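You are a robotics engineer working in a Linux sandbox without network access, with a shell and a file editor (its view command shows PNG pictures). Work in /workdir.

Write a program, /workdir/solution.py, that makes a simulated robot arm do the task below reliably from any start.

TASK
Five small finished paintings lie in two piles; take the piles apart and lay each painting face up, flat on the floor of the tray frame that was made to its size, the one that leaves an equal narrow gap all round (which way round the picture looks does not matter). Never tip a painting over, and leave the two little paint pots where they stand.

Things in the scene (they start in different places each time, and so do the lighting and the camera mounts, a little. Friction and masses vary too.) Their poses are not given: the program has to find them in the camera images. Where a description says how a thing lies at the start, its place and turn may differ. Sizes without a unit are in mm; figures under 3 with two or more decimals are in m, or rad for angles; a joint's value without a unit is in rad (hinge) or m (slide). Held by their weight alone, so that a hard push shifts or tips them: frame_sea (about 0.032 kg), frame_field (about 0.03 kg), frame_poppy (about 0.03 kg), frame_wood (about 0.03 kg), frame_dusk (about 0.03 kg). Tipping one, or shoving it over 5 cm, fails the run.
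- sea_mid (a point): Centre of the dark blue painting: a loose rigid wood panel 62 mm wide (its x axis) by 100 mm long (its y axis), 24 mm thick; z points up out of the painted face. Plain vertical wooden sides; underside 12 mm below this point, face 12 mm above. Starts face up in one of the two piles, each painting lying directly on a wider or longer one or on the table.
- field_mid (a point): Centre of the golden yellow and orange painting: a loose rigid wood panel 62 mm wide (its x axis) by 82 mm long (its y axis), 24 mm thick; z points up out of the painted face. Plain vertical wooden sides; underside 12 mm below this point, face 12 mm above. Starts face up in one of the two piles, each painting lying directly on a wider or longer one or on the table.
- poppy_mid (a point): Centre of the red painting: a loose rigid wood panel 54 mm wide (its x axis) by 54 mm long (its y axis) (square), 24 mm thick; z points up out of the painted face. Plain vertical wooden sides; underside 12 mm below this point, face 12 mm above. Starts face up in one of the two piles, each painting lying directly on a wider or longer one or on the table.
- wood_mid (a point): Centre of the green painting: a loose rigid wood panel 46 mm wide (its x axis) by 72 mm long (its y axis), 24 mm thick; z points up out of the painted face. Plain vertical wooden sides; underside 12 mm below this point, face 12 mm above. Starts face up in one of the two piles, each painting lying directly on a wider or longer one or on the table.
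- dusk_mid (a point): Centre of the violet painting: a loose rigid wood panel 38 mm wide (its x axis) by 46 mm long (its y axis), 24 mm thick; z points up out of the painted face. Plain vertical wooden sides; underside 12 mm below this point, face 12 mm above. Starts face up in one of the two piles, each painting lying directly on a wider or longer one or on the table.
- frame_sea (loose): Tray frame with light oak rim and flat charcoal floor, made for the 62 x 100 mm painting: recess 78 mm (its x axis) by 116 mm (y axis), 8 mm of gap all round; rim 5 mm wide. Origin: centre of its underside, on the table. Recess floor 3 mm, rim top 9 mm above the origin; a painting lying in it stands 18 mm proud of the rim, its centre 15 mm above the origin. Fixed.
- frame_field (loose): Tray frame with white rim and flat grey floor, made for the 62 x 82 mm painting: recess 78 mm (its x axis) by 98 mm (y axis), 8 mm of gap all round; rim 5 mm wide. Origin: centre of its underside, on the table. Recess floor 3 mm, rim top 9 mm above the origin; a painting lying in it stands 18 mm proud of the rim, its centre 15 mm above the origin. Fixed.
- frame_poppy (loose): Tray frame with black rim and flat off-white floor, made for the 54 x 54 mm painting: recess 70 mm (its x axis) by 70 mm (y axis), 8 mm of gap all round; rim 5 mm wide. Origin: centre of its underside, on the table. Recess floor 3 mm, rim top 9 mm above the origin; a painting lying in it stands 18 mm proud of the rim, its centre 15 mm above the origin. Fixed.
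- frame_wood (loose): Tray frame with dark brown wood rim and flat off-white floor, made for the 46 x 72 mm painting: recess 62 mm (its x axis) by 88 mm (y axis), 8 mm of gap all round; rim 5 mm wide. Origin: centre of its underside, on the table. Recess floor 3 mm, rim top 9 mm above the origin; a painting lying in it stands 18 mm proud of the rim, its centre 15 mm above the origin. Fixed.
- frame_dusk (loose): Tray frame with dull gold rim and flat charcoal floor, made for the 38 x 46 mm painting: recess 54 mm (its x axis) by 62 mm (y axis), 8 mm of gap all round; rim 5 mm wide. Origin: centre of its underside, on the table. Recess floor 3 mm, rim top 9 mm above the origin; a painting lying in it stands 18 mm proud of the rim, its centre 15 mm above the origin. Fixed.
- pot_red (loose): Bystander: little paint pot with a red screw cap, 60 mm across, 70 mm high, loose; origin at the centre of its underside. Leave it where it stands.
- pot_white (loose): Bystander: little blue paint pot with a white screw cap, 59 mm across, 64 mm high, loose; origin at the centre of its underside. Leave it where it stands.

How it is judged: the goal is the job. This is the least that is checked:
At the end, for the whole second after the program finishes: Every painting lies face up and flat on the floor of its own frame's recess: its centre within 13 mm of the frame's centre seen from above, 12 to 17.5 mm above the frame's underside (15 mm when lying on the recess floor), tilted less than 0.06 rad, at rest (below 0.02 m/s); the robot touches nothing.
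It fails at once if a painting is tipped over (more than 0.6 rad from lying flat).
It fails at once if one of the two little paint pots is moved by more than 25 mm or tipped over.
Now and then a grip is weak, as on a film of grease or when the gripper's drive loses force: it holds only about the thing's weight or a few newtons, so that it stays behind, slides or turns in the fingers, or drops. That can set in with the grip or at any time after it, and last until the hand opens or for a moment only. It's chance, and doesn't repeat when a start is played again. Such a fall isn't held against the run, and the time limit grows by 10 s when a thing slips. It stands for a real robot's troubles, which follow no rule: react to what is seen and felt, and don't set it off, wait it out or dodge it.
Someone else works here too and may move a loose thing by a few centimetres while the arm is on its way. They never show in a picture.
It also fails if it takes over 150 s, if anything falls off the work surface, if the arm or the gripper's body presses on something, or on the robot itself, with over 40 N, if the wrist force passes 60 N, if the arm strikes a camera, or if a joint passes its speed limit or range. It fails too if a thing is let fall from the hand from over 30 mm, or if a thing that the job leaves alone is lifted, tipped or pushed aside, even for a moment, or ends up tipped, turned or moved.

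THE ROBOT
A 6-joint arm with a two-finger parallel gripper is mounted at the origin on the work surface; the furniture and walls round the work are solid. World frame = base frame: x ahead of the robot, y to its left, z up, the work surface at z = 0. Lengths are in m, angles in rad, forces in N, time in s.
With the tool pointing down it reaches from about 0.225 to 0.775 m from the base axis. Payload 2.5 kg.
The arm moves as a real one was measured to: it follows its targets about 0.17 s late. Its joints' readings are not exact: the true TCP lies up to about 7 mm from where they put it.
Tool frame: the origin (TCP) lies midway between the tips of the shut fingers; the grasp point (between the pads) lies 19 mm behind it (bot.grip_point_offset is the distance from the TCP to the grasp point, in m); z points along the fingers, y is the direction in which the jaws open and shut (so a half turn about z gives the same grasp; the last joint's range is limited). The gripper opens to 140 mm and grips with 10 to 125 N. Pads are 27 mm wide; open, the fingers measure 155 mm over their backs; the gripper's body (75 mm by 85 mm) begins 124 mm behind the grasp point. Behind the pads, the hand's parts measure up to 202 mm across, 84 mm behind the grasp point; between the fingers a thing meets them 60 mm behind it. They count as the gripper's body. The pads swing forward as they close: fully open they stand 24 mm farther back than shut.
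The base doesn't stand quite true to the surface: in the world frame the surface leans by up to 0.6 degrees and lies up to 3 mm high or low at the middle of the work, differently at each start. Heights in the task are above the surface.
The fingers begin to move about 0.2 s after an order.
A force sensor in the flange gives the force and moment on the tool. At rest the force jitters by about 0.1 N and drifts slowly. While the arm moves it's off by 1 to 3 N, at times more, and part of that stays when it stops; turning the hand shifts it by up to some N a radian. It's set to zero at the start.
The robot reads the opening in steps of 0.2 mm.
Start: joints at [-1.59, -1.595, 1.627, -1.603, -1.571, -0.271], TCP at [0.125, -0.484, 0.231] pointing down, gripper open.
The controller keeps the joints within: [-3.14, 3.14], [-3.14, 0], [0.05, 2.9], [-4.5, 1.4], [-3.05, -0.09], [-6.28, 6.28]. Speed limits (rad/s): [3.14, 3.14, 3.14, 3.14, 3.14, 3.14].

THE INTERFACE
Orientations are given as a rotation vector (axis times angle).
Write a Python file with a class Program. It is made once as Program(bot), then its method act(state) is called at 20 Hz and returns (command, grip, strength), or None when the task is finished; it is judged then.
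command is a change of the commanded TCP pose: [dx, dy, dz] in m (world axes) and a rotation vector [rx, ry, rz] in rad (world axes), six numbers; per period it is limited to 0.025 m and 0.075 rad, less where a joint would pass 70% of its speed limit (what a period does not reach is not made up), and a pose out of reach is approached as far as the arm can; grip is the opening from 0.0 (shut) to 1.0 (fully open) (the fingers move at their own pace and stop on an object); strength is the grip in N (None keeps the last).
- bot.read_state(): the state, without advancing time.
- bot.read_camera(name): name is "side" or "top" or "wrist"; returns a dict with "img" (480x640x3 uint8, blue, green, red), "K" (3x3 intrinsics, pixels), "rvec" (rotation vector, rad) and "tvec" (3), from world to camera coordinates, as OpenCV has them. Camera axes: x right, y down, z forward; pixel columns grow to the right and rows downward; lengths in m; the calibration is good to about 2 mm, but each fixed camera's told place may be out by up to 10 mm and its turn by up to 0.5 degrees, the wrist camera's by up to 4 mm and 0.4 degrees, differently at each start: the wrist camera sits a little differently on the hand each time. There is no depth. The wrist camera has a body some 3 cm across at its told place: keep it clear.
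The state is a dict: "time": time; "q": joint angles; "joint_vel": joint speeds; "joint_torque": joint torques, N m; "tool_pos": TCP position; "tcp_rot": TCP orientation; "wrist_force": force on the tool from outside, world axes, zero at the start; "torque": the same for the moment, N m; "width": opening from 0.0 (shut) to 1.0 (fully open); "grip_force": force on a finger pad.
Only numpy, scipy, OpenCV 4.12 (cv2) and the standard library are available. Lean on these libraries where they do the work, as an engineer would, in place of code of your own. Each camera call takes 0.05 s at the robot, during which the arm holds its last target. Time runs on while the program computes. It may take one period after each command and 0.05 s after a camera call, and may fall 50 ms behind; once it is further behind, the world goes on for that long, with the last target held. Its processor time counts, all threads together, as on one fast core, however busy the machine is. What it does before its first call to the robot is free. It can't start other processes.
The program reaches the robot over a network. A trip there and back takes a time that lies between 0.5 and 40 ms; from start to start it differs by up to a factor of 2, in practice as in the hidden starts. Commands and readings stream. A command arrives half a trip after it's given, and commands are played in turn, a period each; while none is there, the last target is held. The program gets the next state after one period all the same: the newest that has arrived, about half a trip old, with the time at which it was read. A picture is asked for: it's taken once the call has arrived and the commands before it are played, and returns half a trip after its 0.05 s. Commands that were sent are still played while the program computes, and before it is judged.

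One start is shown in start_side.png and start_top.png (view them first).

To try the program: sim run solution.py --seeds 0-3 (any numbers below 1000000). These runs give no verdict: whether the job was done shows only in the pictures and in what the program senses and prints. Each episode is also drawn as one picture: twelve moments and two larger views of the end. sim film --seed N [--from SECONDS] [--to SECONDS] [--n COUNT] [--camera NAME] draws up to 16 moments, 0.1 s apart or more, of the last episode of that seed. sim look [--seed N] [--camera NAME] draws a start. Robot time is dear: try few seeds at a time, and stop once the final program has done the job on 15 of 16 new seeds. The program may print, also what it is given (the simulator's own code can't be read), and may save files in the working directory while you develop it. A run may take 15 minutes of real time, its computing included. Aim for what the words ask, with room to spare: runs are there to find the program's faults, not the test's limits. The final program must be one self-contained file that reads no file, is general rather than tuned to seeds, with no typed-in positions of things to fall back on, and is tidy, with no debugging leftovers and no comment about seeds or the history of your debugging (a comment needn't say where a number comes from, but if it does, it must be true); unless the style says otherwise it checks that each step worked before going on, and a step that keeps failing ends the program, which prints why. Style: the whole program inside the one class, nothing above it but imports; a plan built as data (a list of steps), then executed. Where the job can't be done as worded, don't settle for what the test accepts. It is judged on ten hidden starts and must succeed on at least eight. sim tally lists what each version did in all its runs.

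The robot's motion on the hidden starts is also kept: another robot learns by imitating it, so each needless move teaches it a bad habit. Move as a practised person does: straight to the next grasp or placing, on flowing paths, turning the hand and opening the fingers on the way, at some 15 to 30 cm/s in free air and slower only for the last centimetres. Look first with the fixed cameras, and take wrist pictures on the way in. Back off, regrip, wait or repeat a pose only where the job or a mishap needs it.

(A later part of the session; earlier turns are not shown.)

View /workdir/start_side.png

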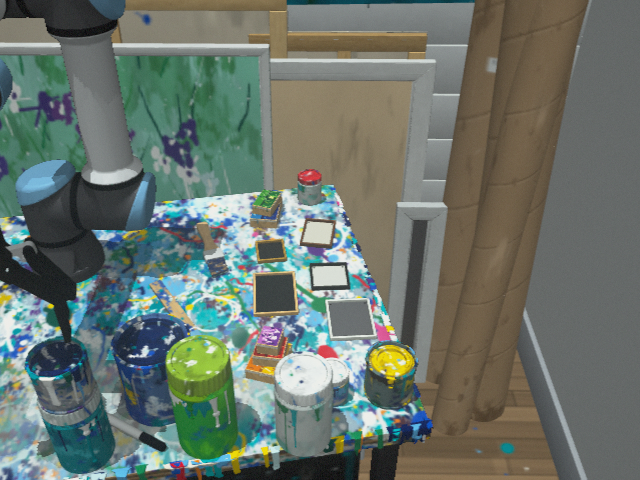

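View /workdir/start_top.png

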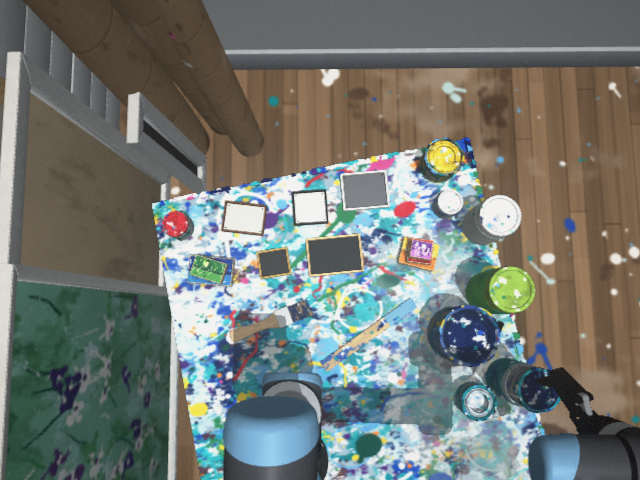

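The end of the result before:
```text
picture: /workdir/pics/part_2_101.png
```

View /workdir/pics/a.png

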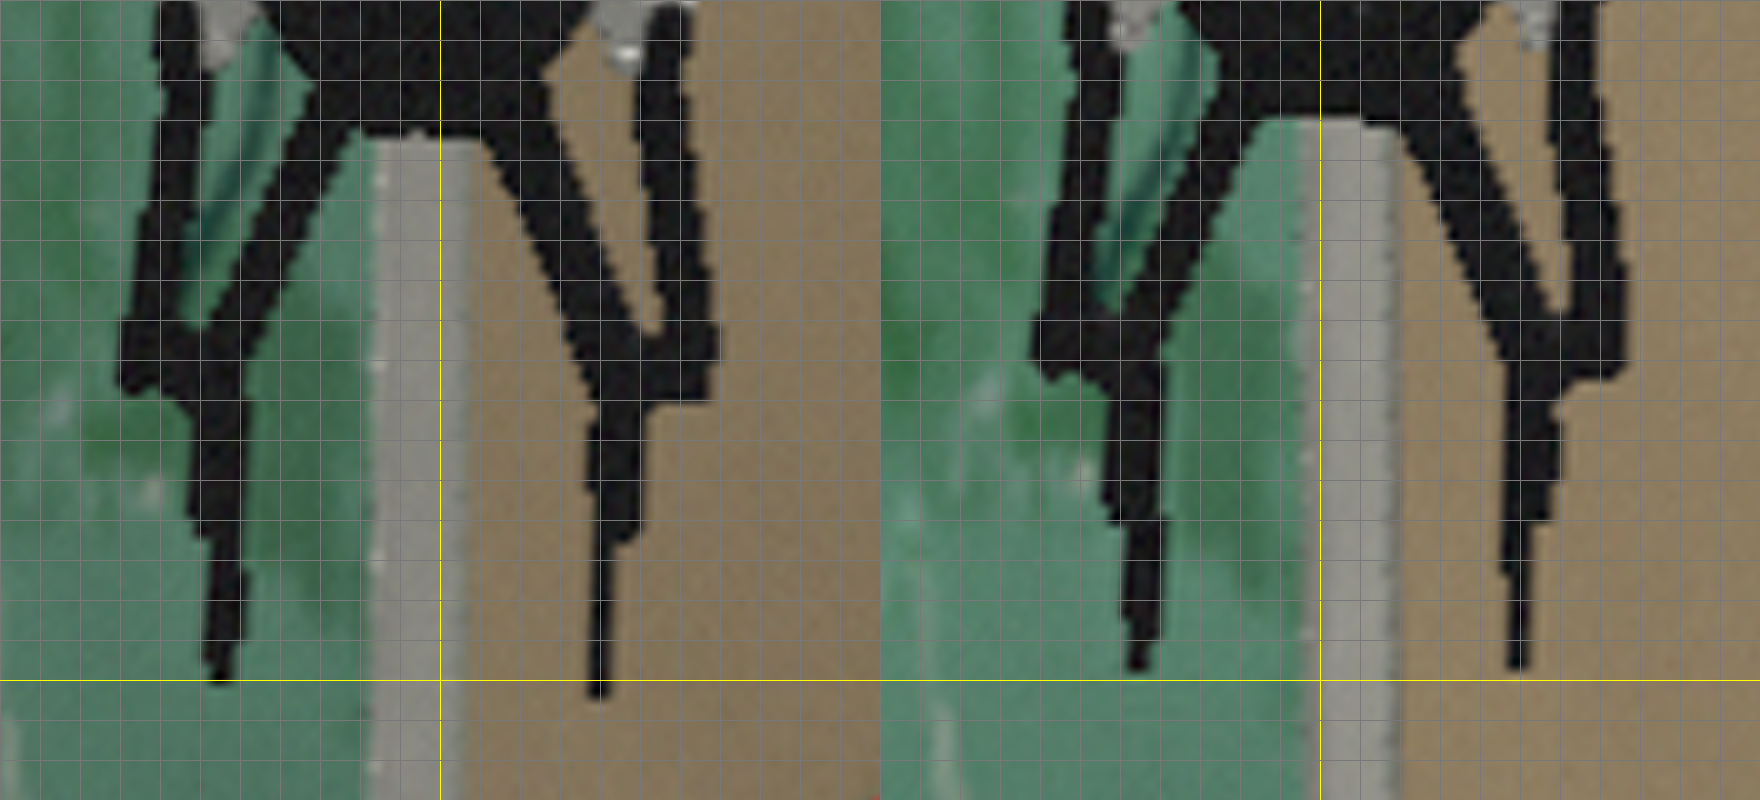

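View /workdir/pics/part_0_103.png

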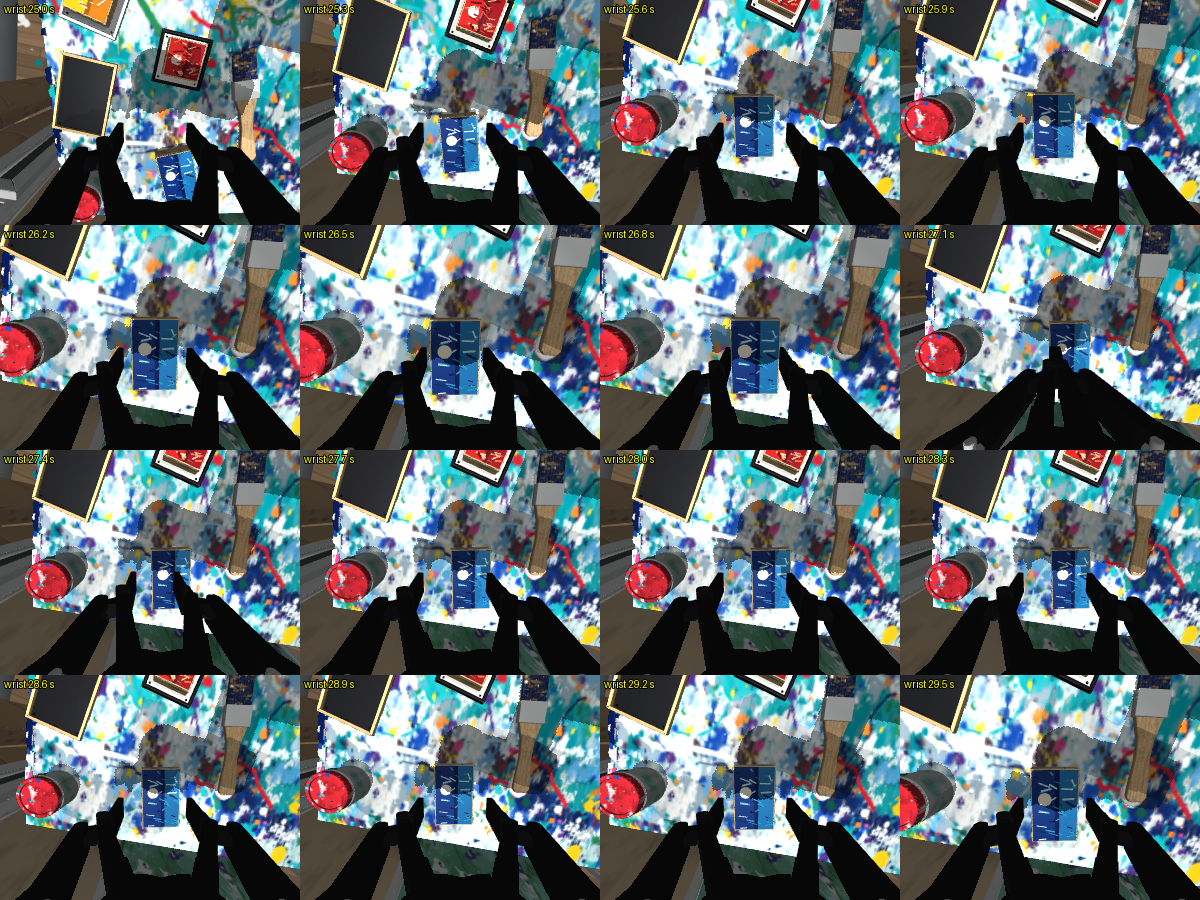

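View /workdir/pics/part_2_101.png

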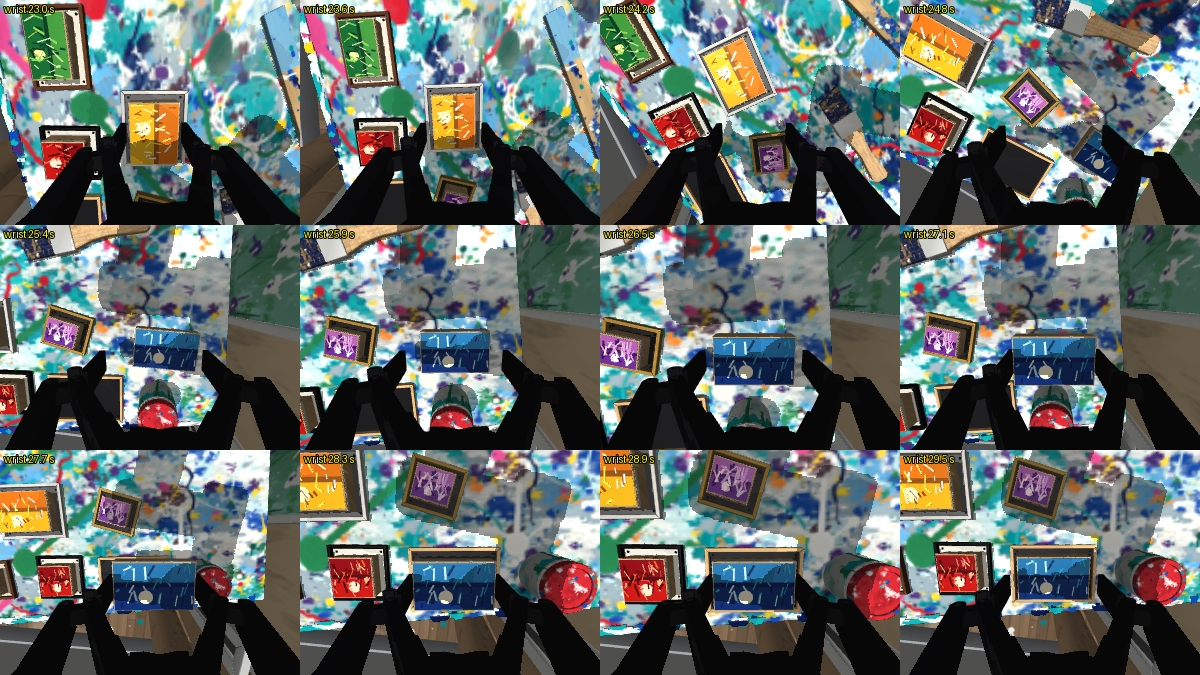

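```bash
cd /workdir && cat solution.py | sed -n 1,460p
```

```bash
cd /workdir && cat solution.py | sed -n '461,$p'
```

```text
import itertools
from types import SimpleNamespace

import cv2
import numpy as np
from scipy.optimize import least_squares
from scipy.spatial.transform import Rotation


class Program:
    """Takes two piles of paintings apart and lays each painting in its own frame.

    The top camera finds everything roughly, and the plan is made from that. The wrist camera
    refines each grasp and each placing on the way in. The hand always points down, so a pose
    is (x, y, z, yaw). At yaw 0 the jaws, or a thing's width, lie along world x. A painting's
    z is that of its face. Steps are generators that yield once per control period.
    """

    class Mishap(Exception):
        """A step did not work; the painting has to be found and picked up again."""

    # name: width and length; hue range; saturation at which the colour begins, is full, and stops
    # counting; log brightness of the frame's rim over its floor that counts as a full edge
    KINDS = {
        "dusk": ((0.038, 0.046), (128, 166), (25, 65, 65), 0.4),
        "poppy": ((0.054, 0.054), (172, 188), (70, 130, 130), -0.5),
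        "wood": ((0.046, 0.072), (36, 80), (40, 90, 90), -0.4),
        "field": ((0.062, 0.082), (9, 31), (110, 160, 230), 0.2),
        "sea": ((0.062, 0.100), (99, 122), (40, 100, 100), 0.4),
    }
    THICK = 0.024               # of a painting
    BORDER = 0.0014             # bare wood round the painted face
    GAP = 0.008                 # between a painting and its frame's rim
    FLOOR = 0.003               # height of a frame's floor
    RIM = 0.009                 # height of a frame's rim
    POT_WIDTH = 0.060
    POT_HEIGHT = 0.070
    WORK_MID = (0.49, 0.0)      # the stretch of table in front of the arm that is searched
    WORK_HALF = (0.21, 0.40)

    DT = 0.05
    FULL_OPENING = 0.140
    PAD_HALF = 0.0135
    DOWN = np.array([[0.0, -1.0, 0.0], [-1.0, 0.0, 0.0], [0.0, 0.0, -1.0]])  # the tool at yaw 0

    SPEED = 0.23                # mean speed of a long stroke
    TURN_SPEED = 0.8
    CREEP = 0.012               # speed at which a painting meets its frame's floor
    STRENGTH = 10.0
    BITE = 0.0115               # how far the fingertips reach below a painting's face
    PLAY = 0.010                # room beside each pad on the way down
    PICK_HOVER = 0.028          # fingertips over a painting when the last picture is taken
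    PLACE_HOVER = 0.018         # a painting over its frame's floor when the last picture is taken
    TOUCH_FORCE = 1.6
    BUMP_FORCE = 9.0
    LEAST_GAP = 0.004           # a placing that leaves less than this anywhere is done again
    TRIES = 5

    def __init__(self, bot):
        self.bot = bot
        self.run = self._run()
        self.state = None
        self.command = None             # the commanded pose
        self.strokes = []               # overlapping moves whose sum is the motion
        self.opening = self.FULL_OPENING
        self.mount = None               # tool to wrist camera, as told
        self.mount_error = np.zeros(3)
        self.paintings, self.frames, self.pots = {}, {}, []
        self.offsets = []               # wrist camera's places less the top camera's
        self.soundings = []             # (x, y, table height, its error)
        self.held = None
        self.last_picture = None
        self.plan = []                  # the steps still to do, each (action, painting)

    def act(self, state):
        self.state = state
        if self.command is None:
            rot = Rotation.from_rotvec(state["tcp_rot"]).as_matrix()
            self.command = self._tool_pose(rot, state["tool_pos"])
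        if next(self.run, "done") == "done":
            return None
        move = self._advance()
        return np.r_[move[:3], 0.0, 0.0, move[3]], self.opening / self.FULL_OPENING, self.STRENGTH

    # ------------------------------------------------------------------ the plan

    def _run(self):
        try:
            self.plan = self._plan(self._survey())
            yield from self._execute()
            print("All five paintings lie in their frames.")
        except self.Mishap as why:
            print(f"Giving up: {why}.")

    def _plan(self, piles):
        """The steps, for an order that always takes from the top of a pile, is short, and seldom
        carries a painting over one already laid."""
        def allowed(order):
            return all([name for name in order if name in pile] == pile for pile in piles)

        def passes_over(name, laid):
            way = np.linspace(self.paintings[name].pose[:2], self.frames[name].pose[:2], 20)
            return np.linalg.norm(way - self.frames[laid].pose[:2], axis=1).min() < 0.07

        def cost(order):
            stops = [things[name].pose[:2] for name in order for things in (self.paintings, self.frames)]
            travel = np.linalg.norm(np.diff([self.command[:2]] + stops, axis=0), axis=1).sum()
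            return travel + 0.1 * sum(passes_over(name, laid) for laid, name in itertools.combinations(order, 2))

        order = min(filter(allowed, itertools.permutations(self.KINDS)), key=cost)
        print("Piles, from the top:", piles, "Order:", list(order))
        steps = [(action, name) for name in order for action in ("pick", "place", "check")]
        return steps + [("withdraw", None)] + [("review", name) for name in order[:-1]]

    def _execute(self):
        actions = {"find": self._find, "pick": self._pick, "place": self._place, "check": self._check,
                   "withdraw": self._withdraw, "review": self._review}
        failures = dict.fromkeys(self.KINDS, 0)
        while self.plan:
            action, name = self.plan.pop(0)
            try:
                yield from actions[action](name)
            except self.Mishap as why:
                failures[name] += 1
                if failures[name] == self.TRIES:
                    raise self.Mishap(f"{name} failed {self.TRIES} times, last in '{action}': {why}")
                print(f"{self.state['time']:.1f} s: {action} {name}: {why}; trying again.")
                redo = [(again, name) for again in ("find", "pick", "place", "check")]
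                if ("withdraw", None) not in self.plan:
                    redo.append(("withdraw", None))
                self.plan = redo + [step for step in self.plan if step not in redo]

    # ------------------------------------------------------------------ the steps

    def _pick(self, name):
        painting = self.paintings[name]
        if painting.rough and painting.layer:
            painting.pose[2] = self._table(painting.pose)[0] + painting.layer * self.THICK
        across = self._choose_side(name)
        width = self._size(name)[across]
        opening = width + 2 * self.PLAY
        half = self._finger_room(opening)
        rise = self.BITE + self.PICK_HOVER + (0.0 if painting.layer else self.THICK)

        def hover():
            yaw = self._hand_yaw(painting.pose[3] + across * np.pi / 2, np.pi)
            return np.r_[painting.pose[:2], painting.pose[2] - self.BITE - self._tip_setback(width) + rise, yaw]

        way = self._travel(hover(), half)
        yield from self._until(lambda: self._left(way) < 0.8)
        self.opening = opening
        if (yield from self._comes_into_view(way)):
            view = self._wrist_view()
            self._see_painting(view, name)
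            yield from self._align(view)
            self._steer(hover())
        for _ in range(4):
            yield from self._arrive()
            yield from self._until(lambda: abs(self._width() - opening) < 0.004, 1.0)
            if not self._see_painting(self._wrist_view(), name):
                raise self.Mishap("the painting is not where it was")
            if self._correct(hover(), half):
                break
        else:
            raise self.Mishap("the painting's place keeps changing")
        self._stroke([0, 0, -rise, 0], 0.25 + rise / 0.13)
        if (yield from self._bumps(lambda: not self.strokes)):
            self._stroke([0, 0, self.PICK_HOVER, 0])
            yield from self._until(lambda: not self.strokes)
            raise self.Mishap("the hand met something on the way down")
        self.opening = 0.0
        yield
        self._watch_frame(name)         # while the fingers close
        yield from self._until(lambda: self.state["grip_force"] > 0.3 * self.STRENGTH
                               or self._width() < width - 0.005, 0.7)
        if abs(self._width() - width) > 0.004:
            raise self.Mishap(f"the jaws closed to {1000 * self._width():.0f} mm")
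        self._hold(name, across, self._relative(self._goal(), painting.pose), painting.tilt * np.eye(2)[across])
        painting.layer = None

    def _place(self, name):
        frame = self.frames[name]
        half = (self.held.width / 2 + 0.01, self._size(name)[1 - self.held.across] / 2)

        def seat(above=0.0, beyond=0.0):
            flat = self.held.flat
            yaw = self._hand_yaw(frame.pose[3] - flat[3], self._symmetry(name))
            face = self._table(frame.pose)[0] + self.FLOOR + self.THICK
            return np.r_[[*frame.pose[:2], face] + self._turn(yaw) @ ([0, beyond, above] - flat[:3]), yaw]

        way = self._travel(seat(self.PLACE_HOVER), half)
        if (yield from self._comes_into_view(way)):
            self._see_held_and_frame(name)
            self._steer(seat(self.PLACE_HOVER))
        for attempt in range(6):
            yield from self._arrive()
            if self._see_held_and_frame(name):
                if self._correct(seat(self.PLACE_HOVER), half):
                    yield from self._lower(seat())
                    return
            elif attempt % 2:       # twice hidden behind the painting: move that out of the line of sight
                aside = seat(self.PLACE_HOVER + 0.02, 0.035)
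                aside[2] = max(aside[2], self._clearance(aside, half) + 0.015)
                self._travel(aside, half)
        self._travel(seat(self.PLACE_HOVER), half)
        yield from self._arrive()
        yield from self._lower(seat())
        raise self.Mishap("its frame cannot be made out")

    def _lower(self, seat):
        """Lower the held painting until it is felt to rest, then let go of it."""
        held = self.held
        table, doubt = self._table(seat)
        # A weak grip slides with hardly any force, so the fingertips stop short of the rim regardless.
        lowest = max(seat[2] - 0.004, table + self.RIM + 0.001 - self._tip_setback(held.width))
        slow = max(seat[2], lowest) + 0.0025 + 2 * doubt
        self._stroke([0, 0, slow - self._goal()[2], 0], 0.3)
        forces = [self.state["wrist_force"][2]]
        touched = False
        while not touched and self.state["tool_pos"][2] > lowest + 0.001 and len(forces) < 80:
            if len(forces) > 3 and self._goal()[2] > lowest:
                self._stroke([0, 0, -self.CREEP * self.DT, 0], self.DT)
            yield from self._wait()
            forces.append(self.state["wrist_force"][2])
            creeping = self.state["tool_pos"][2] < slow + 0.003     # the sensor is unsteady in faster motion
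            touched = forces[-1] - np.median(forces) > self.TOUCH_FORCE * (1 if creeping else 3)
        self._halt()
        rest = self._absolute(self._goal(), held.flat)
        self.paintings[held.name].pose, self.paintings[held.name].tilt = rest, np.zeros(2)
        if touched and self._goal()[2] < slow and not held.askew:
            self.soundings.append((*rest[:2], rest[2] - self.THICK - self.FLOOR, 0.001))
        yield from self._let_go()

    def _let_go(self):
        name, width = self.held.name, self.held.width
        self.held = None
        self.opening = width + self.PLAY
        yield
        upcoming = [other for action, other in self.plan if action == "pick" and other != name]
        if upcoming:
            self._watch_painting(upcoming[0])       # while the fingers open
        yield from self._until(lambda: self._width() > width + 0.004, 0.5)
        if self._width() <= width + 0.004:          # the fingertips are caught between painting and rim
            self.opening = width + 0.001
            self._stroke([0, 0, 0.008, 0], delay=0.3)
            yield from self._until(lambda: not self.strokes)
            self.opening = width + self.PLAY
            yield from self._until(lambda: self._width() > width + 0.004, 0.6)
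        if self._width() <= width + 0.004:
            raise self.Mishap("the fingers do not open")

    def _check(self, name):
        """See that the painting just let go of lies in the middle of its frame."""
        view = self._wrist_view()
        painting = self.paintings[name]
        if not self._see_painting(self._between_fingers(view), name):
            raise self.Mishap("the painting is not to be seen")
        self._hide(view, painting.pose, self._size(name))
        self._see_frame(view, name)
        gap = self._narrowest_gap(name, painting.pose, self.frames[name].pose)
        if gap < self.LEAST_GAP:
            raise self.Mishap(f"the narrowest gap is {1000 * gap:.1f} mm")
        print(f"{self.state['time']:.1f} s: {name} is in its frame, narrowest gap {1000 * gap:.1f} mm.")
        yield

    def _withdraw(self, _):
        self._stroke([0, 0, 0.08, 0])
        yield from self._until(lambda: not self.strokes)
        self.last_picture = self.bot.read_camera("top")

    def _review(self, name):
        """See that a painting laid earlier has stayed in its frame, unless the arm hides it."""
        view, painting = self._view(self.last_picture), self.paintings[name]
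        shift = np.r_[self._shift(), 0, 0]
        fit = self._match_painting(view, name, painting.pose - shift, [(0.008, 0.0), (0.05, 0.6)], z_doubt=0.0002)
        if fit is not None:
            self._hide(view, fit.pose, self._size(name))
            frame = self._match_frame(view, name, self.frames[name].pose - shift, [(0.008, 0.0), (0.05, 0.6)], 0.4)
            if frame is not None and self._narrowest_gap(name, fit.pose, frame) < self.LEAST_GAP / 2:
                self._update_roughly(painting, fit.pose)
                self._update_roughly(self.frames[name], frame)
                raise self.Mishap("the painting has been shifted in its frame")
        yield

    def _find(self, name):
        """After a mishap: open the hand and find the painting, from higher up if need be."""
        painting = self.paintings[name]
        painting.layer, self.held = None, None
        self._halt()
        self.opening = np.clip(self._width() + 0.005, self._size(name)[0] + 2 * self.PLAY, self.FULL_OPENING)
        yield from self._until(lambda: self._width() > self.opening - 0.002, 1.5)
        looks = 0
        while not self._see_painting(self._wrist_view(), name, lost=True):
            looks += 1
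            if looks > 1:
                top = self._view(self.bot.read_camera("top"))
                score, pose = self._spot_painting(top, name, self._patches(top, name))
                if score < 0.7 or looks > 2:
                    raise self.Mishap("the painting is nowhere to be seen face up")
                painting.pose[:2] = pose[:2] + self._shift()
            back = self._turn(self.command[3]) @ [0, 0.04, 0]
            self._travel(np.r_[painting.pose[:2] + back[:2], 0.15, self.command[3]], self._finger_room(self.opening))
            yield from self._arrive()
        if self._narrowest_gap(name, painting.pose, self.frames[name].pose) > self.LEAST_GAP + 0.001:
            self.plan = [step for step in self.plan if step not in (("pick", name), ("place", name))]

    def _finger_room(self, opening):
        """Half the size of the fingers seen from above."""
        return opening / 2 + 0.012, self.PAD_HALF

    def _hold(self, name, across, face, tilt):
        """Note how a painting sits in the fingers. face is the pose of its face from the tool; flat is
        where that would be once the painting, let go of, has sunk level."""
        flat, pitch = face.copy(), abs(tilt[across])
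        askew = pitch > 0.07
        if askew:
            half = self._size(name)[1 - across] / 2
            downhill = self._attitude(face[3], tilt * np.eye(2)[across])[:2, 2] / np.sin(pitch)
            flat[:2] -= downhill * 0.8 * self.THICK * np.sin(pitch)
            flat[2] -= half * np.sin(pitch) - self.THICK * (1 - np.cos(pitch))
        self.held = SimpleNamespace(name=name, across=across, width=self._size(name)[across],
                                    face=face, tilt=tilt, flat=flat, askew=askew)

    def _narrowest_gap(self, name, painting, frame):
        corners = self._corners(self._relative(frame, painting), self._size(name))
        return (self._size(name) / 2 + self.GAP - np.abs(corners[:, :2]).max(axis=0)).min()

    def _hand_yaw(self, yaw, period):
        """Of the equal turns of the hand, the one near yaw 0; in a close call, near its present one."""
        about = self._goal()[3] / 4
        return about + self._wrap(yaw - about, period)

    def _choose_side(self, name):
        """0 to grip a painting across its width, 1 across its length."""
        painting = self.paintings[name]
        tips = painting.pose[2] - self.BITE

        def trouble(across):
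            pose = painting.pose + [0, 0, 0, across * np.pi / 2]
            half = self._size(name)[across] / 2 + self.PLAY
            in_the_way = max(self._height_under(pose, (half + 0.008, self.PAD_HALF), name) - tips,
                             self._height_under(pose, (half + 0.025, self.PAD_HALF), name) - tips - 0.05)
            low_side = abs(np.sin(painting.tilt[1 - across])) * self._size(name)[across] / 2
            return in_the_way > -0.003, low_side > self.BITE / 2, across

        return min((0, 1), key=trouble)

    # ------------------------------------------------------------------ motion

    @staticmethod
    def _ease(u):
        return (1 - np.cos(np.pi * np.clip(u, 0, 1))) / 2

    @staticmethod
    def _unease(share):
        return np.arccos(1 - 2 * np.clip(share, 0, 1)) / np.pi

    def _duration(self, delta):
        return 0.3 + max(np.linalg.norm(delta[:3]) / self.SPEED, abs(delta[3]) / self.TURN_SPEED)

    def _stroke(self, delta, duration=None, delay=0.0):
        """Add a smooth move to those under way."""
        delta = np.array(delta, float)
        ticks = max(1, round((duration or self._duration(delta)) / self.DT))
        self.strokes.append(SimpleNamespace(delta=delta, ticks=ticks, tick=-round(delay / self.DT)))
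        return self.strokes[-1]

    def _left(self, stroke):
        return 1 - self._ease(stroke.tick / stroke.ticks)

    def _time_left(self):
        return max((stroke.ticks - stroke.tick for stroke in self.strokes), default=0)

    def _goal(self):
        return self.command + sum(stroke.delta * self._left(stroke) for stroke in self.strokes)

    def _advance(self):
        """This period's share of all strokes."""
        move = np.zeros(4)
        for stroke in self.strokes:
            before = self._left(stroke)
            stroke.tick += 1
            move += stroke.delta * (before - self._left(stroke))
        self.strokes = [stroke for stroke in self.strokes if stroke.tick < stroke.ticks]
        self.command = self.command + move
        return move

    def _steer(self, target):
        """Bend the motion under way so that it ends at target."""
        delta = target - self._goal()
        self._stroke(delta, max(self._duration(delta) - 0.05, self._time_left() * self.DT))

    def _correct(self, target, half):
        """Make for target. True if it is so near that the hand can go on down meanwhile."""
        delta = target - self._goal()
        near = np.linalg.norm(delta[:2]) < 0.007 and abs(delta[2]) < 0.012 and abs(delta[3]) < 0.12
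        if near:
            self._stroke(delta, 0.25)
        else:
            self._travel(target, half)
        return near

    def _halt(self):
        """Drop all strokes and draw the command down or up to where the lagging arm has got."""
        self.strokes = []
        behind = self.state["tool_pos"][2] - self.command[2]
        if behind > 0:
            self._stroke([0, 0, min(behind, 0.02) + 0.0003, 0], self.DT)

    def _travel(self, target, half):
        """Start an arc to target: a rise, a stroke sideways and a descent, overlapping as far as
        the things on the way allow. half is the half size of fingers and load seen from above.
        Returns the stroke sideways."""
        start = self._goal()
        sideways = (target - start) * [1, 1, 0, 1]
        duration = self._duration(sideways)
        u = np.linspace(0.04, 1, 25)
        floor = np.array([self._clearance(start + sideways * share, half) for share in self._ease(u)])
        peak = max(floor.max() + 0.022, start[2], target[2] + min(0.02, 0.2 * np.linalg.norm(sideways[:2])))
        up, down = np.array([0, 0, peak - start[2], 0]), np.array([0, 0, target[2] - peak, 0])
        t_up, t_down = self._duration(up), self._duration(down)
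        risen = t_up * self._unease((floor + 0.008 - start[2]) / (up[2] + 1e-6))
        wait = max(0.0, (risen - u * duration).max())
        sunk = t_down * self._unease((peak - floor - 0.008) / (1e-6 - down[2]))
        blocked = floor + 0.008 > target[2]
        descent = max([duration - 0.65 * t_down, *(u * duration - sunk)[blocked]])
        self._stroke(up)
        if down[2] < 0:
            self._stroke(down, delay=wait + max(descent, 0.0))
        return self._stroke(sideways, delay=wait)

    def _comes_into_view(self, way):
        """Go along until it is time for a first wrist picture of the target. False if there is no
        such time: the way is short, or low and away from the camera, so the hand hides the target."""
        length = np.linalg.norm(way.delta[:2])
        toward_camera = way.delta[:3] @ self._turn(self._goal()[3]) @ self.DOWN[:, 0] > 0
        if length < 0.07 or not (toward_camera or self.command[2] > 0.2):
            return False
        yield from self._until(lambda: self._left(way) * length < 0.05)
        return True

    def _arrive(self):
        """Go on until the strokes are all but done and the lagging arm is nearly over their end."""
        yield from self._wait()
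        yield from self._until(lambda: self._time_left() <= 1
                               and np.linalg.norm(self.state["tool_pos"][:2] - self._goal()[:2]) < 0.008)

    def _bumps(self, done):
        """Go on until done. Stops and returns True if the hand meets something."""
        free = np.array(self.state["wrist_force"])
        while not done():
            yield
            if np.linalg.norm(self.state["wrist_force"] - free) > self.BUMP_FORCE:
                self._halt()
                return True
        return False

    def _until(self, done, patience=6.0):
        for _ in range(round(patience / self.DT)):
            if done():
```

```text
                return
            yield from self._wait()

    def _wait(self):
        """Let one period pass, feeling that a held painting is still there."""
        yield
        if self.held and self._width() < self.held.width - 0.004:
            here = np.r_[self.state["tool_pos"], self.command[3]]
            self.paintings[self.held.name].pose = self._absolute(here, self.held.face)
            raise self.Mishap("the painting slipped out of the fingers")

    def _width(self):
        return self.state["width"] * self.FULL_OPENING

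    # ------------------------------------------------------------------ what is known of the table

    def _clearance(self, pose, half):
        """The TCP height at which fingers and load would just graze what lies near pose."""
        if self.held:
            return self._height_under(pose, np.add(half, 0.008), self.held.name) + self.THICK - self.held.flat[2]
        return self._height_under(pose, np.add(half, 0.008), None)

    def _height_under(self, pose, half, skip):
        """Height of the highest known thing under a rectangle, leaving out the painting skip."""
        outline = self._corners(pose, 2 * np.asarray(half))[:, :2].astype(np.float32)
        things = [(thing.pose, self._size(name)) for name, thing in self.paintings.items() if name != skip]
        things += [(pot.pose, (self.POT_WIDTH, self.POT_WIDTH)) for pot in self.pots]
        tops = [at[2] for at, size in things
                if cv2.intersectConvexConvex(outline, self._corners(at, size)[:, :2].astype(np.float32))[0] > 0]
        return max([self._table(pose)[0] + self.RIM] + tops)

    def _table(self, place):
        """The table's height at a place and its doubt, from a plane through the soundings."""
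        def terms(x, y):
            return np.array([1.0, x - self.WORK_MID[0], y - self.WORK_MID[1]])

        weight, pull = np.diag(1 / np.square([0.004, 0.009, 0.009])), np.zeros(3)
        for x, y, z, error in self.soundings:
            weight += np.outer(terms(x, y), terms(x, y)) / error ** 2
            pull += terms(x, y) * z / error ** 2
        gain = np.linalg.solve(weight, terms(*place[:2]))
        return gain @ pull, np.sqrt(gain @ terms(*place[:2]))

    def _shift(self):
        return np.median(self.offsets, axis=0) if self.offsets else np.zeros(2)

    def _update(self, thing, pose):
        """Take the wrist camera's word for a thing, and correct what only the top camera saw."""
        if thing.rough:
            self.offsets.append(pose[:2] - thing.from_top[:2])
        thing.pose, thing.rough = pose, False
        for other in [*self.paintings.values(), *self.frames.values(), *self.pots]:
            if other.rough:
                other.pose[:2] = other.from_top[:2] + self._shift()

    def _update_roughly(self, thing, pose):
        """Take the top camera's word for a thing's place and turn."""
        thing.from_top, thing.rough = pose, True
        thing.pose = np.r_[pose[:2] + self._shift(), thing.pose[2], pose[3]]

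    @staticmethod
    def _thing(pose, **more):
        return SimpleNamespace(pose=pose.copy(), from_top=pose.copy(), rough=True, **more)

    # ------------------------------------------------------------------ looking

    def _survey(self):
        """Find frames, paintings and pots from above. Returns the piles, each from the top down."""
        self._calibrate_wrist(self._view(self.bot.read_camera("wrist")))
        view = self._view(self.bot.read_camera("top"))
        middle = np.r_[self.WORK_MID, (self.FLOOR + self.RIM) / 2, 0.0]
        for name in sorted(self.KINDS, key=lambda name: -abs(self.KINDS[name][3])):
            pose = self._match_frame(view, name, middle, [(self.WORK_HALF, 0.3), (self.WORK_HALF, np.pi)], 0.7)
            if pose is None:
                raise self.Mishap(f"the frame for {name} is not to be seen")
            self.frames[name] = self._thing(pose)
            self._hide(view, pose, self._size(name) + 2 * self.GAP + 0.008, depth=0.0)
        no_frames, view.free = view.free, np.ones_like(view.free)
        piles, found = [], {}
        for name in sorted(self.KINDS, key=lambda name: self._size(name).prod()):
            places = [found[pile[-1]] for pile in piles] + (self._patches(view, name) if len(piles) < 2 else [])
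            score, found[name] = self._spot_painting(view, name, places)
            if score < 0.15:
                raise self.Mishap(f"the painting {name} is not to be seen")
            self._hide(view, found[name], self._size(name) - 2 * self.BORDER, depth=self.THICK / 2)
            beside = [pile for pile in piles if np.linalg.norm(found[pile[-1]][:2] - found[name][:2]) < 0.05]
            if beside:
                beside[0].append(name)
            else:
                piles.append([name])
        for pile in piles:
            pile.sort(key=lambda name: self._rank(view, name, found[name]))
            for layer, name in enumerate(reversed(pile), 1):
                pose = self._along_ray(view, found[name], layer * self.THICK)
                self.paintings[name] = self._thing(pose, layer=layer, tilt=np.zeros(2))
        view.free *= no_frames
        self.pots = [self._thing(pose) for pose in self._spot_pots(view)]
        return piles

    def _rank(self, view, name, pose):
        """Sorts a pile from the top: smaller ones first, and where the sizes leave it open, the
        one that shows more of its face."""
        smaller = sum((self._size(other) <= self._size(name)).all() for other in self.KINDS)
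        return smaller, -cv2.mean(self._paint_map(view, name), self._silhouette(view, pose, self._size(name)))[0]

    def _spot_painting(self, view, name, places):
        """(score, pose) of the best match near the places; what is hidden may be part of the painting."""
        paint = self._paint_map(view, name)
        maps = (paint, np.minimum(paint, 1) * view.free + 0.8 * (1 - view.free), view.free)
        size, yaws = self._size(name) - 2 * self.BORDER, self._yaws(name, 0.0, np.pi)
        return max((self._search(view, maps, size, place, 0.024, yaws) for place in places), key=lambda hit: hit[0])

    def _patches(self, view, name):
        """The likeliest places of a painting by its colour alone."""
        return self._blobs(view, self._paint_map(view, name), self._size(name).mean(), 2 * self.THICK, 3)

    def _spot_pots(self, view):
        """The places of the red cap and the white cap."""
        white = (cv2.inRange(view.hsv, (0, 0, 200), (180, 35, 255)) > 0).astype(np.float32)
        return [self._blobs(view, colour, self.POT_WIDTH, self.POT_HEIGHT, 1)[0]
                for colour in (self._paint_map(view, "poppy"), white)]

    def _blobs(self, view, colour, diameter, z, count, cell=0.004):
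        """Places at height z with a disc of that colour in view and something else round it."""
        corner = np.subtract(self.WORK_MID, self.WORK_HALF)
        grid = np.array([[cell, 0, corner[0]], [0, cell, corner[1]], [0, 0, z], [0, 0, 1]])
        shape = tuple(round(2 * half / cell) for half in self.WORK_HALF)
        surely, maybe = (self._resample(image, view.P @ grid, shape)
                         for image in (np.minimum(colour, view.free), np.maximum(colour, 1 - view.free)))
        radius = np.hypot(*np.mgrid[-14:15, -14:15]) * cell / (diameter / 2)
        disc, ring = radius < 0.95, (radius > 1.02) & (radius < 1.35)
        response = cv2.filter2D(surely, -1, disc / disc.sum()) - cv2.filter2D(maybe, -1, ring / ring.sum())
        places = []
        for _ in range(count):
            at = cv2.minMaxLoc(response)[3]
            places.append(np.r_[corner + cell * np.array(at), z, 0.0])
            cv2.circle(response, at, round(diameter / cell), -1.0, cv2.FILLED)
        return places

    def _calibrate_wrist(self, view):
        """With the arm at rest: note the told mount, and find its error from the fingertips."""
        rot = Rotation.from_rotvec(self.state["tcp_rot"]).as_matrix()
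        self.mount = (view.rot @ rot, view.rot @ self.state["tool_pos"] + view.tvec)
        view.P = view.K @ np.column_stack(self.mount)
        half, z = self.FULL_OPENING / 2, -self._tip_setback(self.FULL_OPENING)
        edges = [((x, sign * half, z), (0, -sign, 0)) for sign in (1, -1) for x in np.linspace(-0.01, 0.01, 11)]
        edges += [((self.PAD_HALF, sign * (half + y), z), (1, 0, 0))
                  for sign in (1, -1) for y in np.linspace(0.0015, 0.005, 4)]
        points, outward = np.array(edges).transpose(1, 0, 2)
        step = -np.log(view.hsv[..., 2].astype(np.float32) + 30) / 0.6

        def misses(error):
            return ((self._project(view, points + error) - pixels) * normals).sum(axis=1)

        error = np.zeros(3)
        for reach in (10.0, 6.0, 3.0):
            pixels, normals, _, found = self._edges(view, step, points + error, outward, reach)
            error = least_squares(lambda e: misses(e) * found, error, loss="soft_l1", f_scale=0.3, x_scale=0.001).x
        if np.mean(found & (np.abs(misses(error)) < 1.0)) > 0.6 and np.linalg.norm(error) < 0.009:
            self.mount_error = error
        else:
            print("The fingertips are unclear in the wrist picture; using the told camera mount.")

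    def _wrist_view(self):
        """A wrist picture with the tool's pose at that moment and the fingers marked as hiding."""
        shot = self.bot.read_camera("wrist")
        told = Rotation.from_rotvec(shot["rvec"]).as_matrix()
        view = self._view({**shot, "tvec": shot["tvec"] + self.mount[0] @ self.mount_error})
        rot, position = told.T @ self.mount[0], told.T @ (self.mount[1] - shot["tvec"])
        view.tool = self._tool_pose(rot, position)
        width = self._width()
        for sign in (1, -1):
            tip = self._project(view, position + rot @ [self.PAD_HALF, sign * width / 2, -self._tip_setback(width)])
            # A finger's outline in pixels, outward and downward from the corner of its tip.
            outline = np.array([(-2, -3), (14, -3), (36, 20), (160, 50), (260, 240), (-160, 240),
                                (-160, 155), (-20, 155), (0, 90), (-2, 45)])
            cv2.fillPoly(view.free, [np.round(tip + outline * [sign, 1]).astype(np.int32)], 0.0)
        return view

    @staticmethod
    def _between_fingers(view):
        """The same view for a painting between the fingers, of which they hide nothing."""
        return SimpleNamespace(**{**vars(view), "free": np.ones_like(view.free)})

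    def _align(self, view):
        """Measure the frames in view, one a period: they tell how far the top camera is out."""
        if len(self.offsets) > 2:
            return
        for name, frame in self.frames.items():
            u, v = self._project(view, frame.pose[:3]).astype(int)
            if frame.rough and 0 <= u < view.free.shape[1] and 0 <= v < view.free.shape[0] and view.free[v, u]:
                yield
                pose = self._match_frame(view, name, frame.pose, [(0.03, 0.05)], 0.5)
                if pose is not None:
                    self._update(frame, pose)

    def _see_painting(self, view, name, lost=False):
        """Measure a painting near where it was last seen; a lost one may lie on others, or lean."""
        painting = self.paintings[name]
        table = self._table(painting.pose)[0]
        if lost:
            ways_to_lie = [(layer, (0, 0)) for layer in (1, 2, 3)]
            ways_to_lie += [(1.5, lean) for lean in ((0.35, 0), (-0.35, 0), (0, 0.35), (0, -0.35))]
            fits = [self._match_painting(view, name, np.r_[painting.pose[:2], table + layer * self.THICK, 0.0],
                                         [(0.08, np.pi)], tilt) for layer, tilt in ways_to_lie]
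            fit = max(filter(None, fits), key=lambda fit: fit.sides.sum() - 0.02 * np.hypot(*fit.tilt), default=None)
        else:
            fit = self._match_painting(view, name, painting.pose, [(0.022, 0.2), (0.06, np.pi)],
                                       None if painting.layer else painting.tilt)
        if fit is None:
            return False
        if painting.layer:
            sounding = fit.pose[2] - painting.layer * self.THICK
            if abs(sounding - table) < self.THICK / 2:
                self.soundings.append((*fit.pose[:2], sounding, 0.0025))
        self._update(painting, fit.pose)
        painting.tilt = fit.tilt
        return True

    def _see_frame(self, view, name):
        frame = self.frames[name]
        guess = np.r_[frame.pose[:2], self._table(frame.pose)[0] + (self.FLOOR + self.RIM) / 2, frame.pose[3]]
        pose = self._match_frame(view, name, guess, [(0.03, 0.05), (0.055, 0.6)], 0.12)
        if pose is not None:
            self._update(frame, pose)
        return pose is not None

    def _see_held_and_frame(self, name):
        """Measure, in one picture, how the painting sits in the fingers and where its frame is."""
        view, held = self._wrist_view(), self.held
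        fit = self._match_painting(self._between_fingers(view), name, self._absolute(view.tool, held.face),
                                   [(0.006, 0.0), (0.03, 0.3)], held.tilt)
        if fit is not None:
            self._hold(name, held.across, self._relative(view.tool, fit.pose), fit.tilt)
        self._hide(view, self._absolute(view.tool, self.held.face), self._size(name) + 0.002, self.held.tilt)
        return self._see_frame(view, name)

    def _watch_painting(self, name):
        """Look from the top camera where a painting lies now that it is uncovered."""
        painting = self.paintings[name]
        guess = painting.pose - np.r_[self._shift(), 0, 0]
        fit = self._match_painting(self._view(self.bot.read_camera("top")), name, guess,
                                   [(0.012, 0.2), (0.06, np.pi)], z_doubt=0.0002)
        if fit is not None and painting.layer:
            self._update_roughly(painting, fit.pose)

    def _watch_frame(self, name):
        """Look from the top camera whether a frame has been moved."""
        frame = self.frames[name]
        pose = self._match_frame(self._view(self.bot.read_camera("top")), name, frame.from_top,
                                 [(0.004, 0.0), (0.055, 0.6)], 0.6)
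        if pose is not None and np.linalg.norm((pose - frame.from_top) * [1, 1, 0, 0.05]) > 0.003:
            self._update_roughly(frame, pose)

    # ------------------------------------------------------------------ finding rectangles in a picture

    def _match_painting(self, view, name, guess, searches, tilt=None, z_doubt=0.02):
        """The fit from the first of the searches, each (reach, turn), that finds at least three sides
        at about the height guessed; or None. Without a guess at its tilt, the painting lies level."""
        size = self._size(name) - 2 * self.BORDER
        paint = self._paint_map(view, name)
        maps = (paint, np.minimum(paint, view.free), view.free)
        tilt, tilt_doubt = ((0, 0), 0.002) if tilt is None else (tilt, 0.1)
        for reach, turn in searches:
            _, pose = self._search(view, maps, size, guess, reach, self._yaws(name, guess[3], turn), tilt)
            fit = self._fit(view, paint, size, pose, tilt, z_doubt, tilt_doubt, 1.2)
            if fit.share > 0.85 and np.sort(fit.sides)[1] > 0.015 and abs(fit.pose[2] - guess[2]) < 0.018:
                return fit
        return None

    def _match_frame(self, view, name, guess, searches, least):
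        """The pose from the first of the searches, each (reach, turn), that matches at least that
        share of the frame's outline; or None."""
        size = self._size(name) + 2 * self.GAP
        step, plain = self._frame_maps(view, name)
        maps = (step, plain * view.free + 0.8 * (1 - view.free), view.free)
        for reach, turn in searches:
            cell = 0.003 if np.ndim(reach) else 0.002
            _, pose = self._search(view, maps, size, guess, reach, self._yaws(name, guess[3], turn), cell=cell)
            fit = self._fit(view, step, size, pose, (0, 0), 0.0002, 0.002, 1.8)
            both_ways = min(fit.sides[:2].sum(), fit.sides[2:].sum()) > 0.004
            floor = self._silhouette(view, fit.pose, size - 0.002) & (view.free > 0)
            plain_floor = cv2.mean(plain, floor)[0] > 0.6
            if fit.share > 0.6 and both_ways and plain_floor and fit.sides.sum() > least * 2 * size.sum():
                return fit.pose
        return None

    def _view(self, shot):
        rot, tvec = Rotation.from_rotvec(shot["rvec"]).as_matrix(), np.asarray(shot["tvec"])
        hsv = cv2.cvtColor(shot["img"], cv2.COLOR_BGR2HSV)
        sample = hsv[::8, ::8]
        vivid = np.percentile(sample[sample[..., 2] > 80][:, 1], 98)
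        if vivid < 185:     # a washed-out picture
            hsv[..., 1] = cv2.convertScaleAbs(hsv[..., 1], alpha=185 / vivid)
        return SimpleNamespace(hsv=hsv, K=shot["K"], rot=rot, tvec=tvec, P=shot["K"] @ np.c_[rot, tvec],
                               free=np.ones(hsv.shape[:2], np.float32))

    def _silhouette(self, view, pose, size, tilt=(0, 0), depth=0.0):
        """The mask of the pixels that a box covers."""
        box = np.array(list(itertools.product((-0.5, 0.5), (-0.5, 0.5), (-1, 0)))) * [*size, depth]
        outline = self._project(view, box @ self._attitude(pose[3], tilt).T + pose[:3])
        hull = cv2.convexHull(np.round(outline * 16).astype(np.int32))
        return cv2.fillConvexPoly(np.zeros(view.free.shape, np.uint8), hull, 1, shift=4)

    def _hide(self, view, pose, size, tilt=(0, 0), depth=THICK):
        """Mark the pixels behind a box as telling nothing."""
        view.free[self._silhouette(view, pose, size, tilt, depth) > 0] = 0

    def _paint_map(self, view, name):
        """How much each pixel has a painting's colour, in light or in shadow: 0 not, 1 or more fully."""
        _, (low, high), saturation, _ = self.KINDS[name]
        levels = np.arange(256)
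        off_hue = np.abs(self._wrap(levels - (low + high) / 2, 180))
        none, full, cap = saturation
        tables = (np.clip(((high - low) / 2 - off_hue) / 4 + 0.5, 0, 1),
                  (np.clip(levels, none, cap) - none) / (full - none),
                  np.interp(levels, (25, 45), (0, 1)))
        h, s, v = (cv2.LUT(plane, table.astype(np.float32)) for plane, table in zip(cv2.split(view.hsv), tables))
        return h * s * v

    def _frame_maps(self, view, name):
        """A map that steps down from a frame's floor to its rim, and one of colourless pixels."""
        levels = np.arange(256)
        _, s, v = cv2.split(view.hsv)
        step = cv2.LUT(v, (-np.log(levels + 8.0) / self.KINDS[name][3]).astype(np.float32))
        chroma = cv2.multiply(s, v, scale=1 / 255)
        return step, cv2.LUT(chroma, np.interp(levels, (30, 50), (1, 0)).astype(np.float32))

    def _yaws(self, name, around, turn):
        turn = min(turn, self._symmetry(name) / 2)
        return around + np.linspace(-turn, turn, 2 * int(np.ceil(turn / 0.11)) + 1)

    def _search(self, view, maps, size, centre, reach, yaws, tilt=(0, 0), cell=0.002):
        """(score, pose) of the best rectangle within reach of centre.

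        reach is a distance, or one each for x and y. Of the maps, the first steps down by 1 across
        the outline, the second is 1 inside it and the third is 0 where the view is blocked.
        """
        nx, ny = (round(side / 2 / cell) for side in size)
        sx, sy = size[0] / 2 / nx, size[1] / 2 / ny
        best = (-np.inf, None)
        for yaw in yaws:
            turn = self._attitude(yaw, tilt)
            span = np.abs(turn[:2, :2].T) @ reach if np.ndim(reach) else (reach, reach)
            rx, ry = int(span[0] / sx) + 1, int(span[1] / sy) + 1
            mx, my = rx + nx + 1, ry + ny + 1
            grid = turn @ [[sx, 0, -mx * sx], [0, sy, -my * sy], [0, 0, 0]]
            grid[:, 2] += centre[:3]
            warp = view.P[:, :3] @ grid
            warp[:, 2] += view.P[:, 3]
            step, fill, free = (self._resample(image, warp, (2 * mx + 1, 2 * my + 1)) for image in maps)
            score = 0.5 * cv2.blur(fill, (2 * nx - 1, 2 * ny - 1))[ny + 1:-ny - 1, nx + 1:-nx - 1]
            score += self._side_score(step, free, nx, ny)
            score += self._side_score(cv2.transpose(step), cv2.transpose(free), ny, nx).T
            _, top, _, (i, j) = cv2.minMaxLoc(score)
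            if top > best[0]:
                best = (top, np.r_[centre[:3] + turn @ [(i - rx) * sx, (j - ry) * sy, 0], yaw])
        return best

    @staticmethod
    def _resample(image, grid_to_pixel, shape):
        return cv2.warpPerspective(image, grid_to_pixel, shape, flags=cv2.WARP_INVERSE_MAP | cv2.INTER_LINEAR)

    @staticmethod
    def _side_score(step, free, nx, ny):
        """Evidence for a rectangle's left and right sides; one in view but absent counts against."""
        seen = cv2.min(free[:, :-2], free[:, 2:])
        drop = (step[:, :-2] - step[:, 2:]).clip(-1, 1) * seen
        drop, seen = (cv2.blur(m, (1, 2 * ny - 1))[ny + 1:-ny - 1] for m in (drop, seen))
        both = drop[:, 2 * nx:] - drop[:, :-2 * nx] - 0.25 * (seen[:, 2 * nx:] + seen[:, :-2 * nx])
        return both * (ny / (2 * (nx + ny)))

    def _edges(self, view, step, points, outward, reach):
        """Where step falls most steeply across each point, within reach pixels.

        Returns those pixels, the normals in the image, which points are in view and which were found.
        """
        at = self._project(view, points)
        normal = self._project(view, points + 0.001 * outward) - at
        normal /= np.linalg.norm(normal, axis=1, keepdims=True)
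        offsets = np.arange(-reach - 1.5, reach + 1.6, 0.5)
        lines = (at[:, None] + offsets[:, None] * normal[:, None]).astype(np.float32)
        values, seen = (cv2.remap(m, lines, None, cv2.INTER_LINEAR) for m in (step, view.free))
        fall = (values[:, :-4] - values[:, 4:]) * (np.minimum(seen[:, :-4], seen[:, 4:]) > 0.9)
        peak = fall[:, 1:-1].argmax(axis=1) + 1
        weight = np.maximum(fall, 1e-6) * (np.abs(np.arange(fall.shape[1]) - peak[:, None]) <= 2)
        offset = (weight @ offsets[2:-2]) / weight.sum(axis=1)
        mid = len(offsets) // 2
        in_view = seen[:, mid - 3:mid + 4].min(axis=1) > 0.9
        found = in_view & (fall[np.arange(len(at)), peak] > 0.35)
        return at + offset[:, None] * normal, normal, in_view, found

    def _fit(self, view, step, size, pose, tilt, z_doubt, tilt_doubt, tolerance):
        """Fit a rectangle to its edges. Returns its pose, its tilts about its own x and y, the share
        of the outline in view that matches, and the matched length of each side."""
        spacing = 0.0025
        points, outward, side = [], [], []
        for k, (axis, sign) in enumerate(itertools.product((0, 1), (1, -1))):
            normal, half = np.eye(3)[axis] * sign, size[1 - axis] / 2 - 0.003
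            along = np.linspace(-half, half, int(2 * half / spacing) + 1)
            points.extend(normal * size[axis] / 2 + np.outer(along, np.eye(3)[1 - axis]))
            outward.extend([normal] * len(along))
            side.extend([k] * len(along))
        points, outward, side = np.array(points), np.array(outward), np.array(side)
        start = np.r_[pose, tilt]
        doubt = np.array([0.05, 0.05, z_doubt, 1.0, tilt_doubt, tilt_doubt])

        def misses(x):
            placed = points @ self._attitude(x[3], x[4:]).T + x[:3]
            return ((self._project(view, placed) - pixels) * normals).sum(axis=1)

        def cost(x):
            miss = misses(x)
            softened = np.sign(miss) * np.sqrt(np.log1p((miss / 0.6) ** 2))   # outliers weigh little
            return np.concatenate([softened * found, (x - start) / doubt])

        x = start
        for reach in (4.0, 2.0):
            rot = self._attitude(x[3], x[4:])
            pixels, normals, in_view, found = self._edges(view, step, points @ rot.T + x[:3], outward @ rot.T, reach)
            x = least_squares(cost, x, method="lm", x_scale=doubt, ftol=1e-3).x
        good = found & (np.abs(misses(x)) < tolerance)
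        return SimpleNamespace(pose=x[:4], tilt=x[4:], share=good.sum() / max(in_view.sum(), 1),
                               sides=np.bincount(side[good], minlength=4) * spacing)

    # ------------------------------------------------------------------ geometry

    def _size(self, name):
        return np.array(self.KINDS[name][0])

    def _symmetry(self, name):
        """The least turn that leaves a painting's outline the same."""
        width, length = self._size(name)
        return np.pi / 2 if width == length else np.pi

    @staticmethod
    def _wrap(angle, period):
        return (angle + period / 2) % period - period / 2

    @staticmethod
    def _turn(yaw):
        c, s = np.cos(yaw), np.sin(yaw)
        return np.array([[c, -s, 0.0], [s, c, 0.0], [0.0, 0.0, 1.0]])

    def _attitude(self, yaw, tilt):
        return self._turn(yaw) @ cv2.Rodrigues(np.array([tilt[0], tilt[1], 0.0]))[0]

    def _relative(self, base, pose):
        return np.r_[self._turn(-base[3]) @ (pose[:3] - base[:3]), pose[3] - base[3]]

    def _absolute(self, base, pose):
        return np.r_[base[:3] + self._turn(base[3]) @ pose[:3], base[3] + pose[3]]

    def _tool_pose(self, rot, position):
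        level = rot @ self.DOWN.T
        return np.r_[position, np.arctan2(level[1, 0], level[0, 0])]

    def _corners(self, pose, size):
        square = np.array([[1, 1, 0], [-1, 1, 0], [-1, -1, 0], [1, -1, 0]])
        return (square * [size[0] / 2, size[1] / 2, 0]) @ self._turn(pose[3]).T + pose[:3]

    @staticmethod
    def _project(view, points):
        q = points @ view.P[:, :3].T + view.P[:, 3]
        return q[..., :2] / q[..., 2:]

    @staticmethod
    def _along_ray(view, pose, z):
        """The pose at height z that the camera sees at the same pixel."""
        eye = -view.rot.T @ view.tvec
        return np.r_[eye + (pose[:3] - eye) * (z - eye[2]) / (pose[2] - eye[2]), pose[3]]

    @staticmethod
    def _tip_setback(opening):
        """How far behind the TCP the fingertips stand: they swing on an arc, 24 mm back when open."""
        return 0.1 - np.sqrt(0.1 ** 2 - (opening / 2 - 0.005) ** 2)
```

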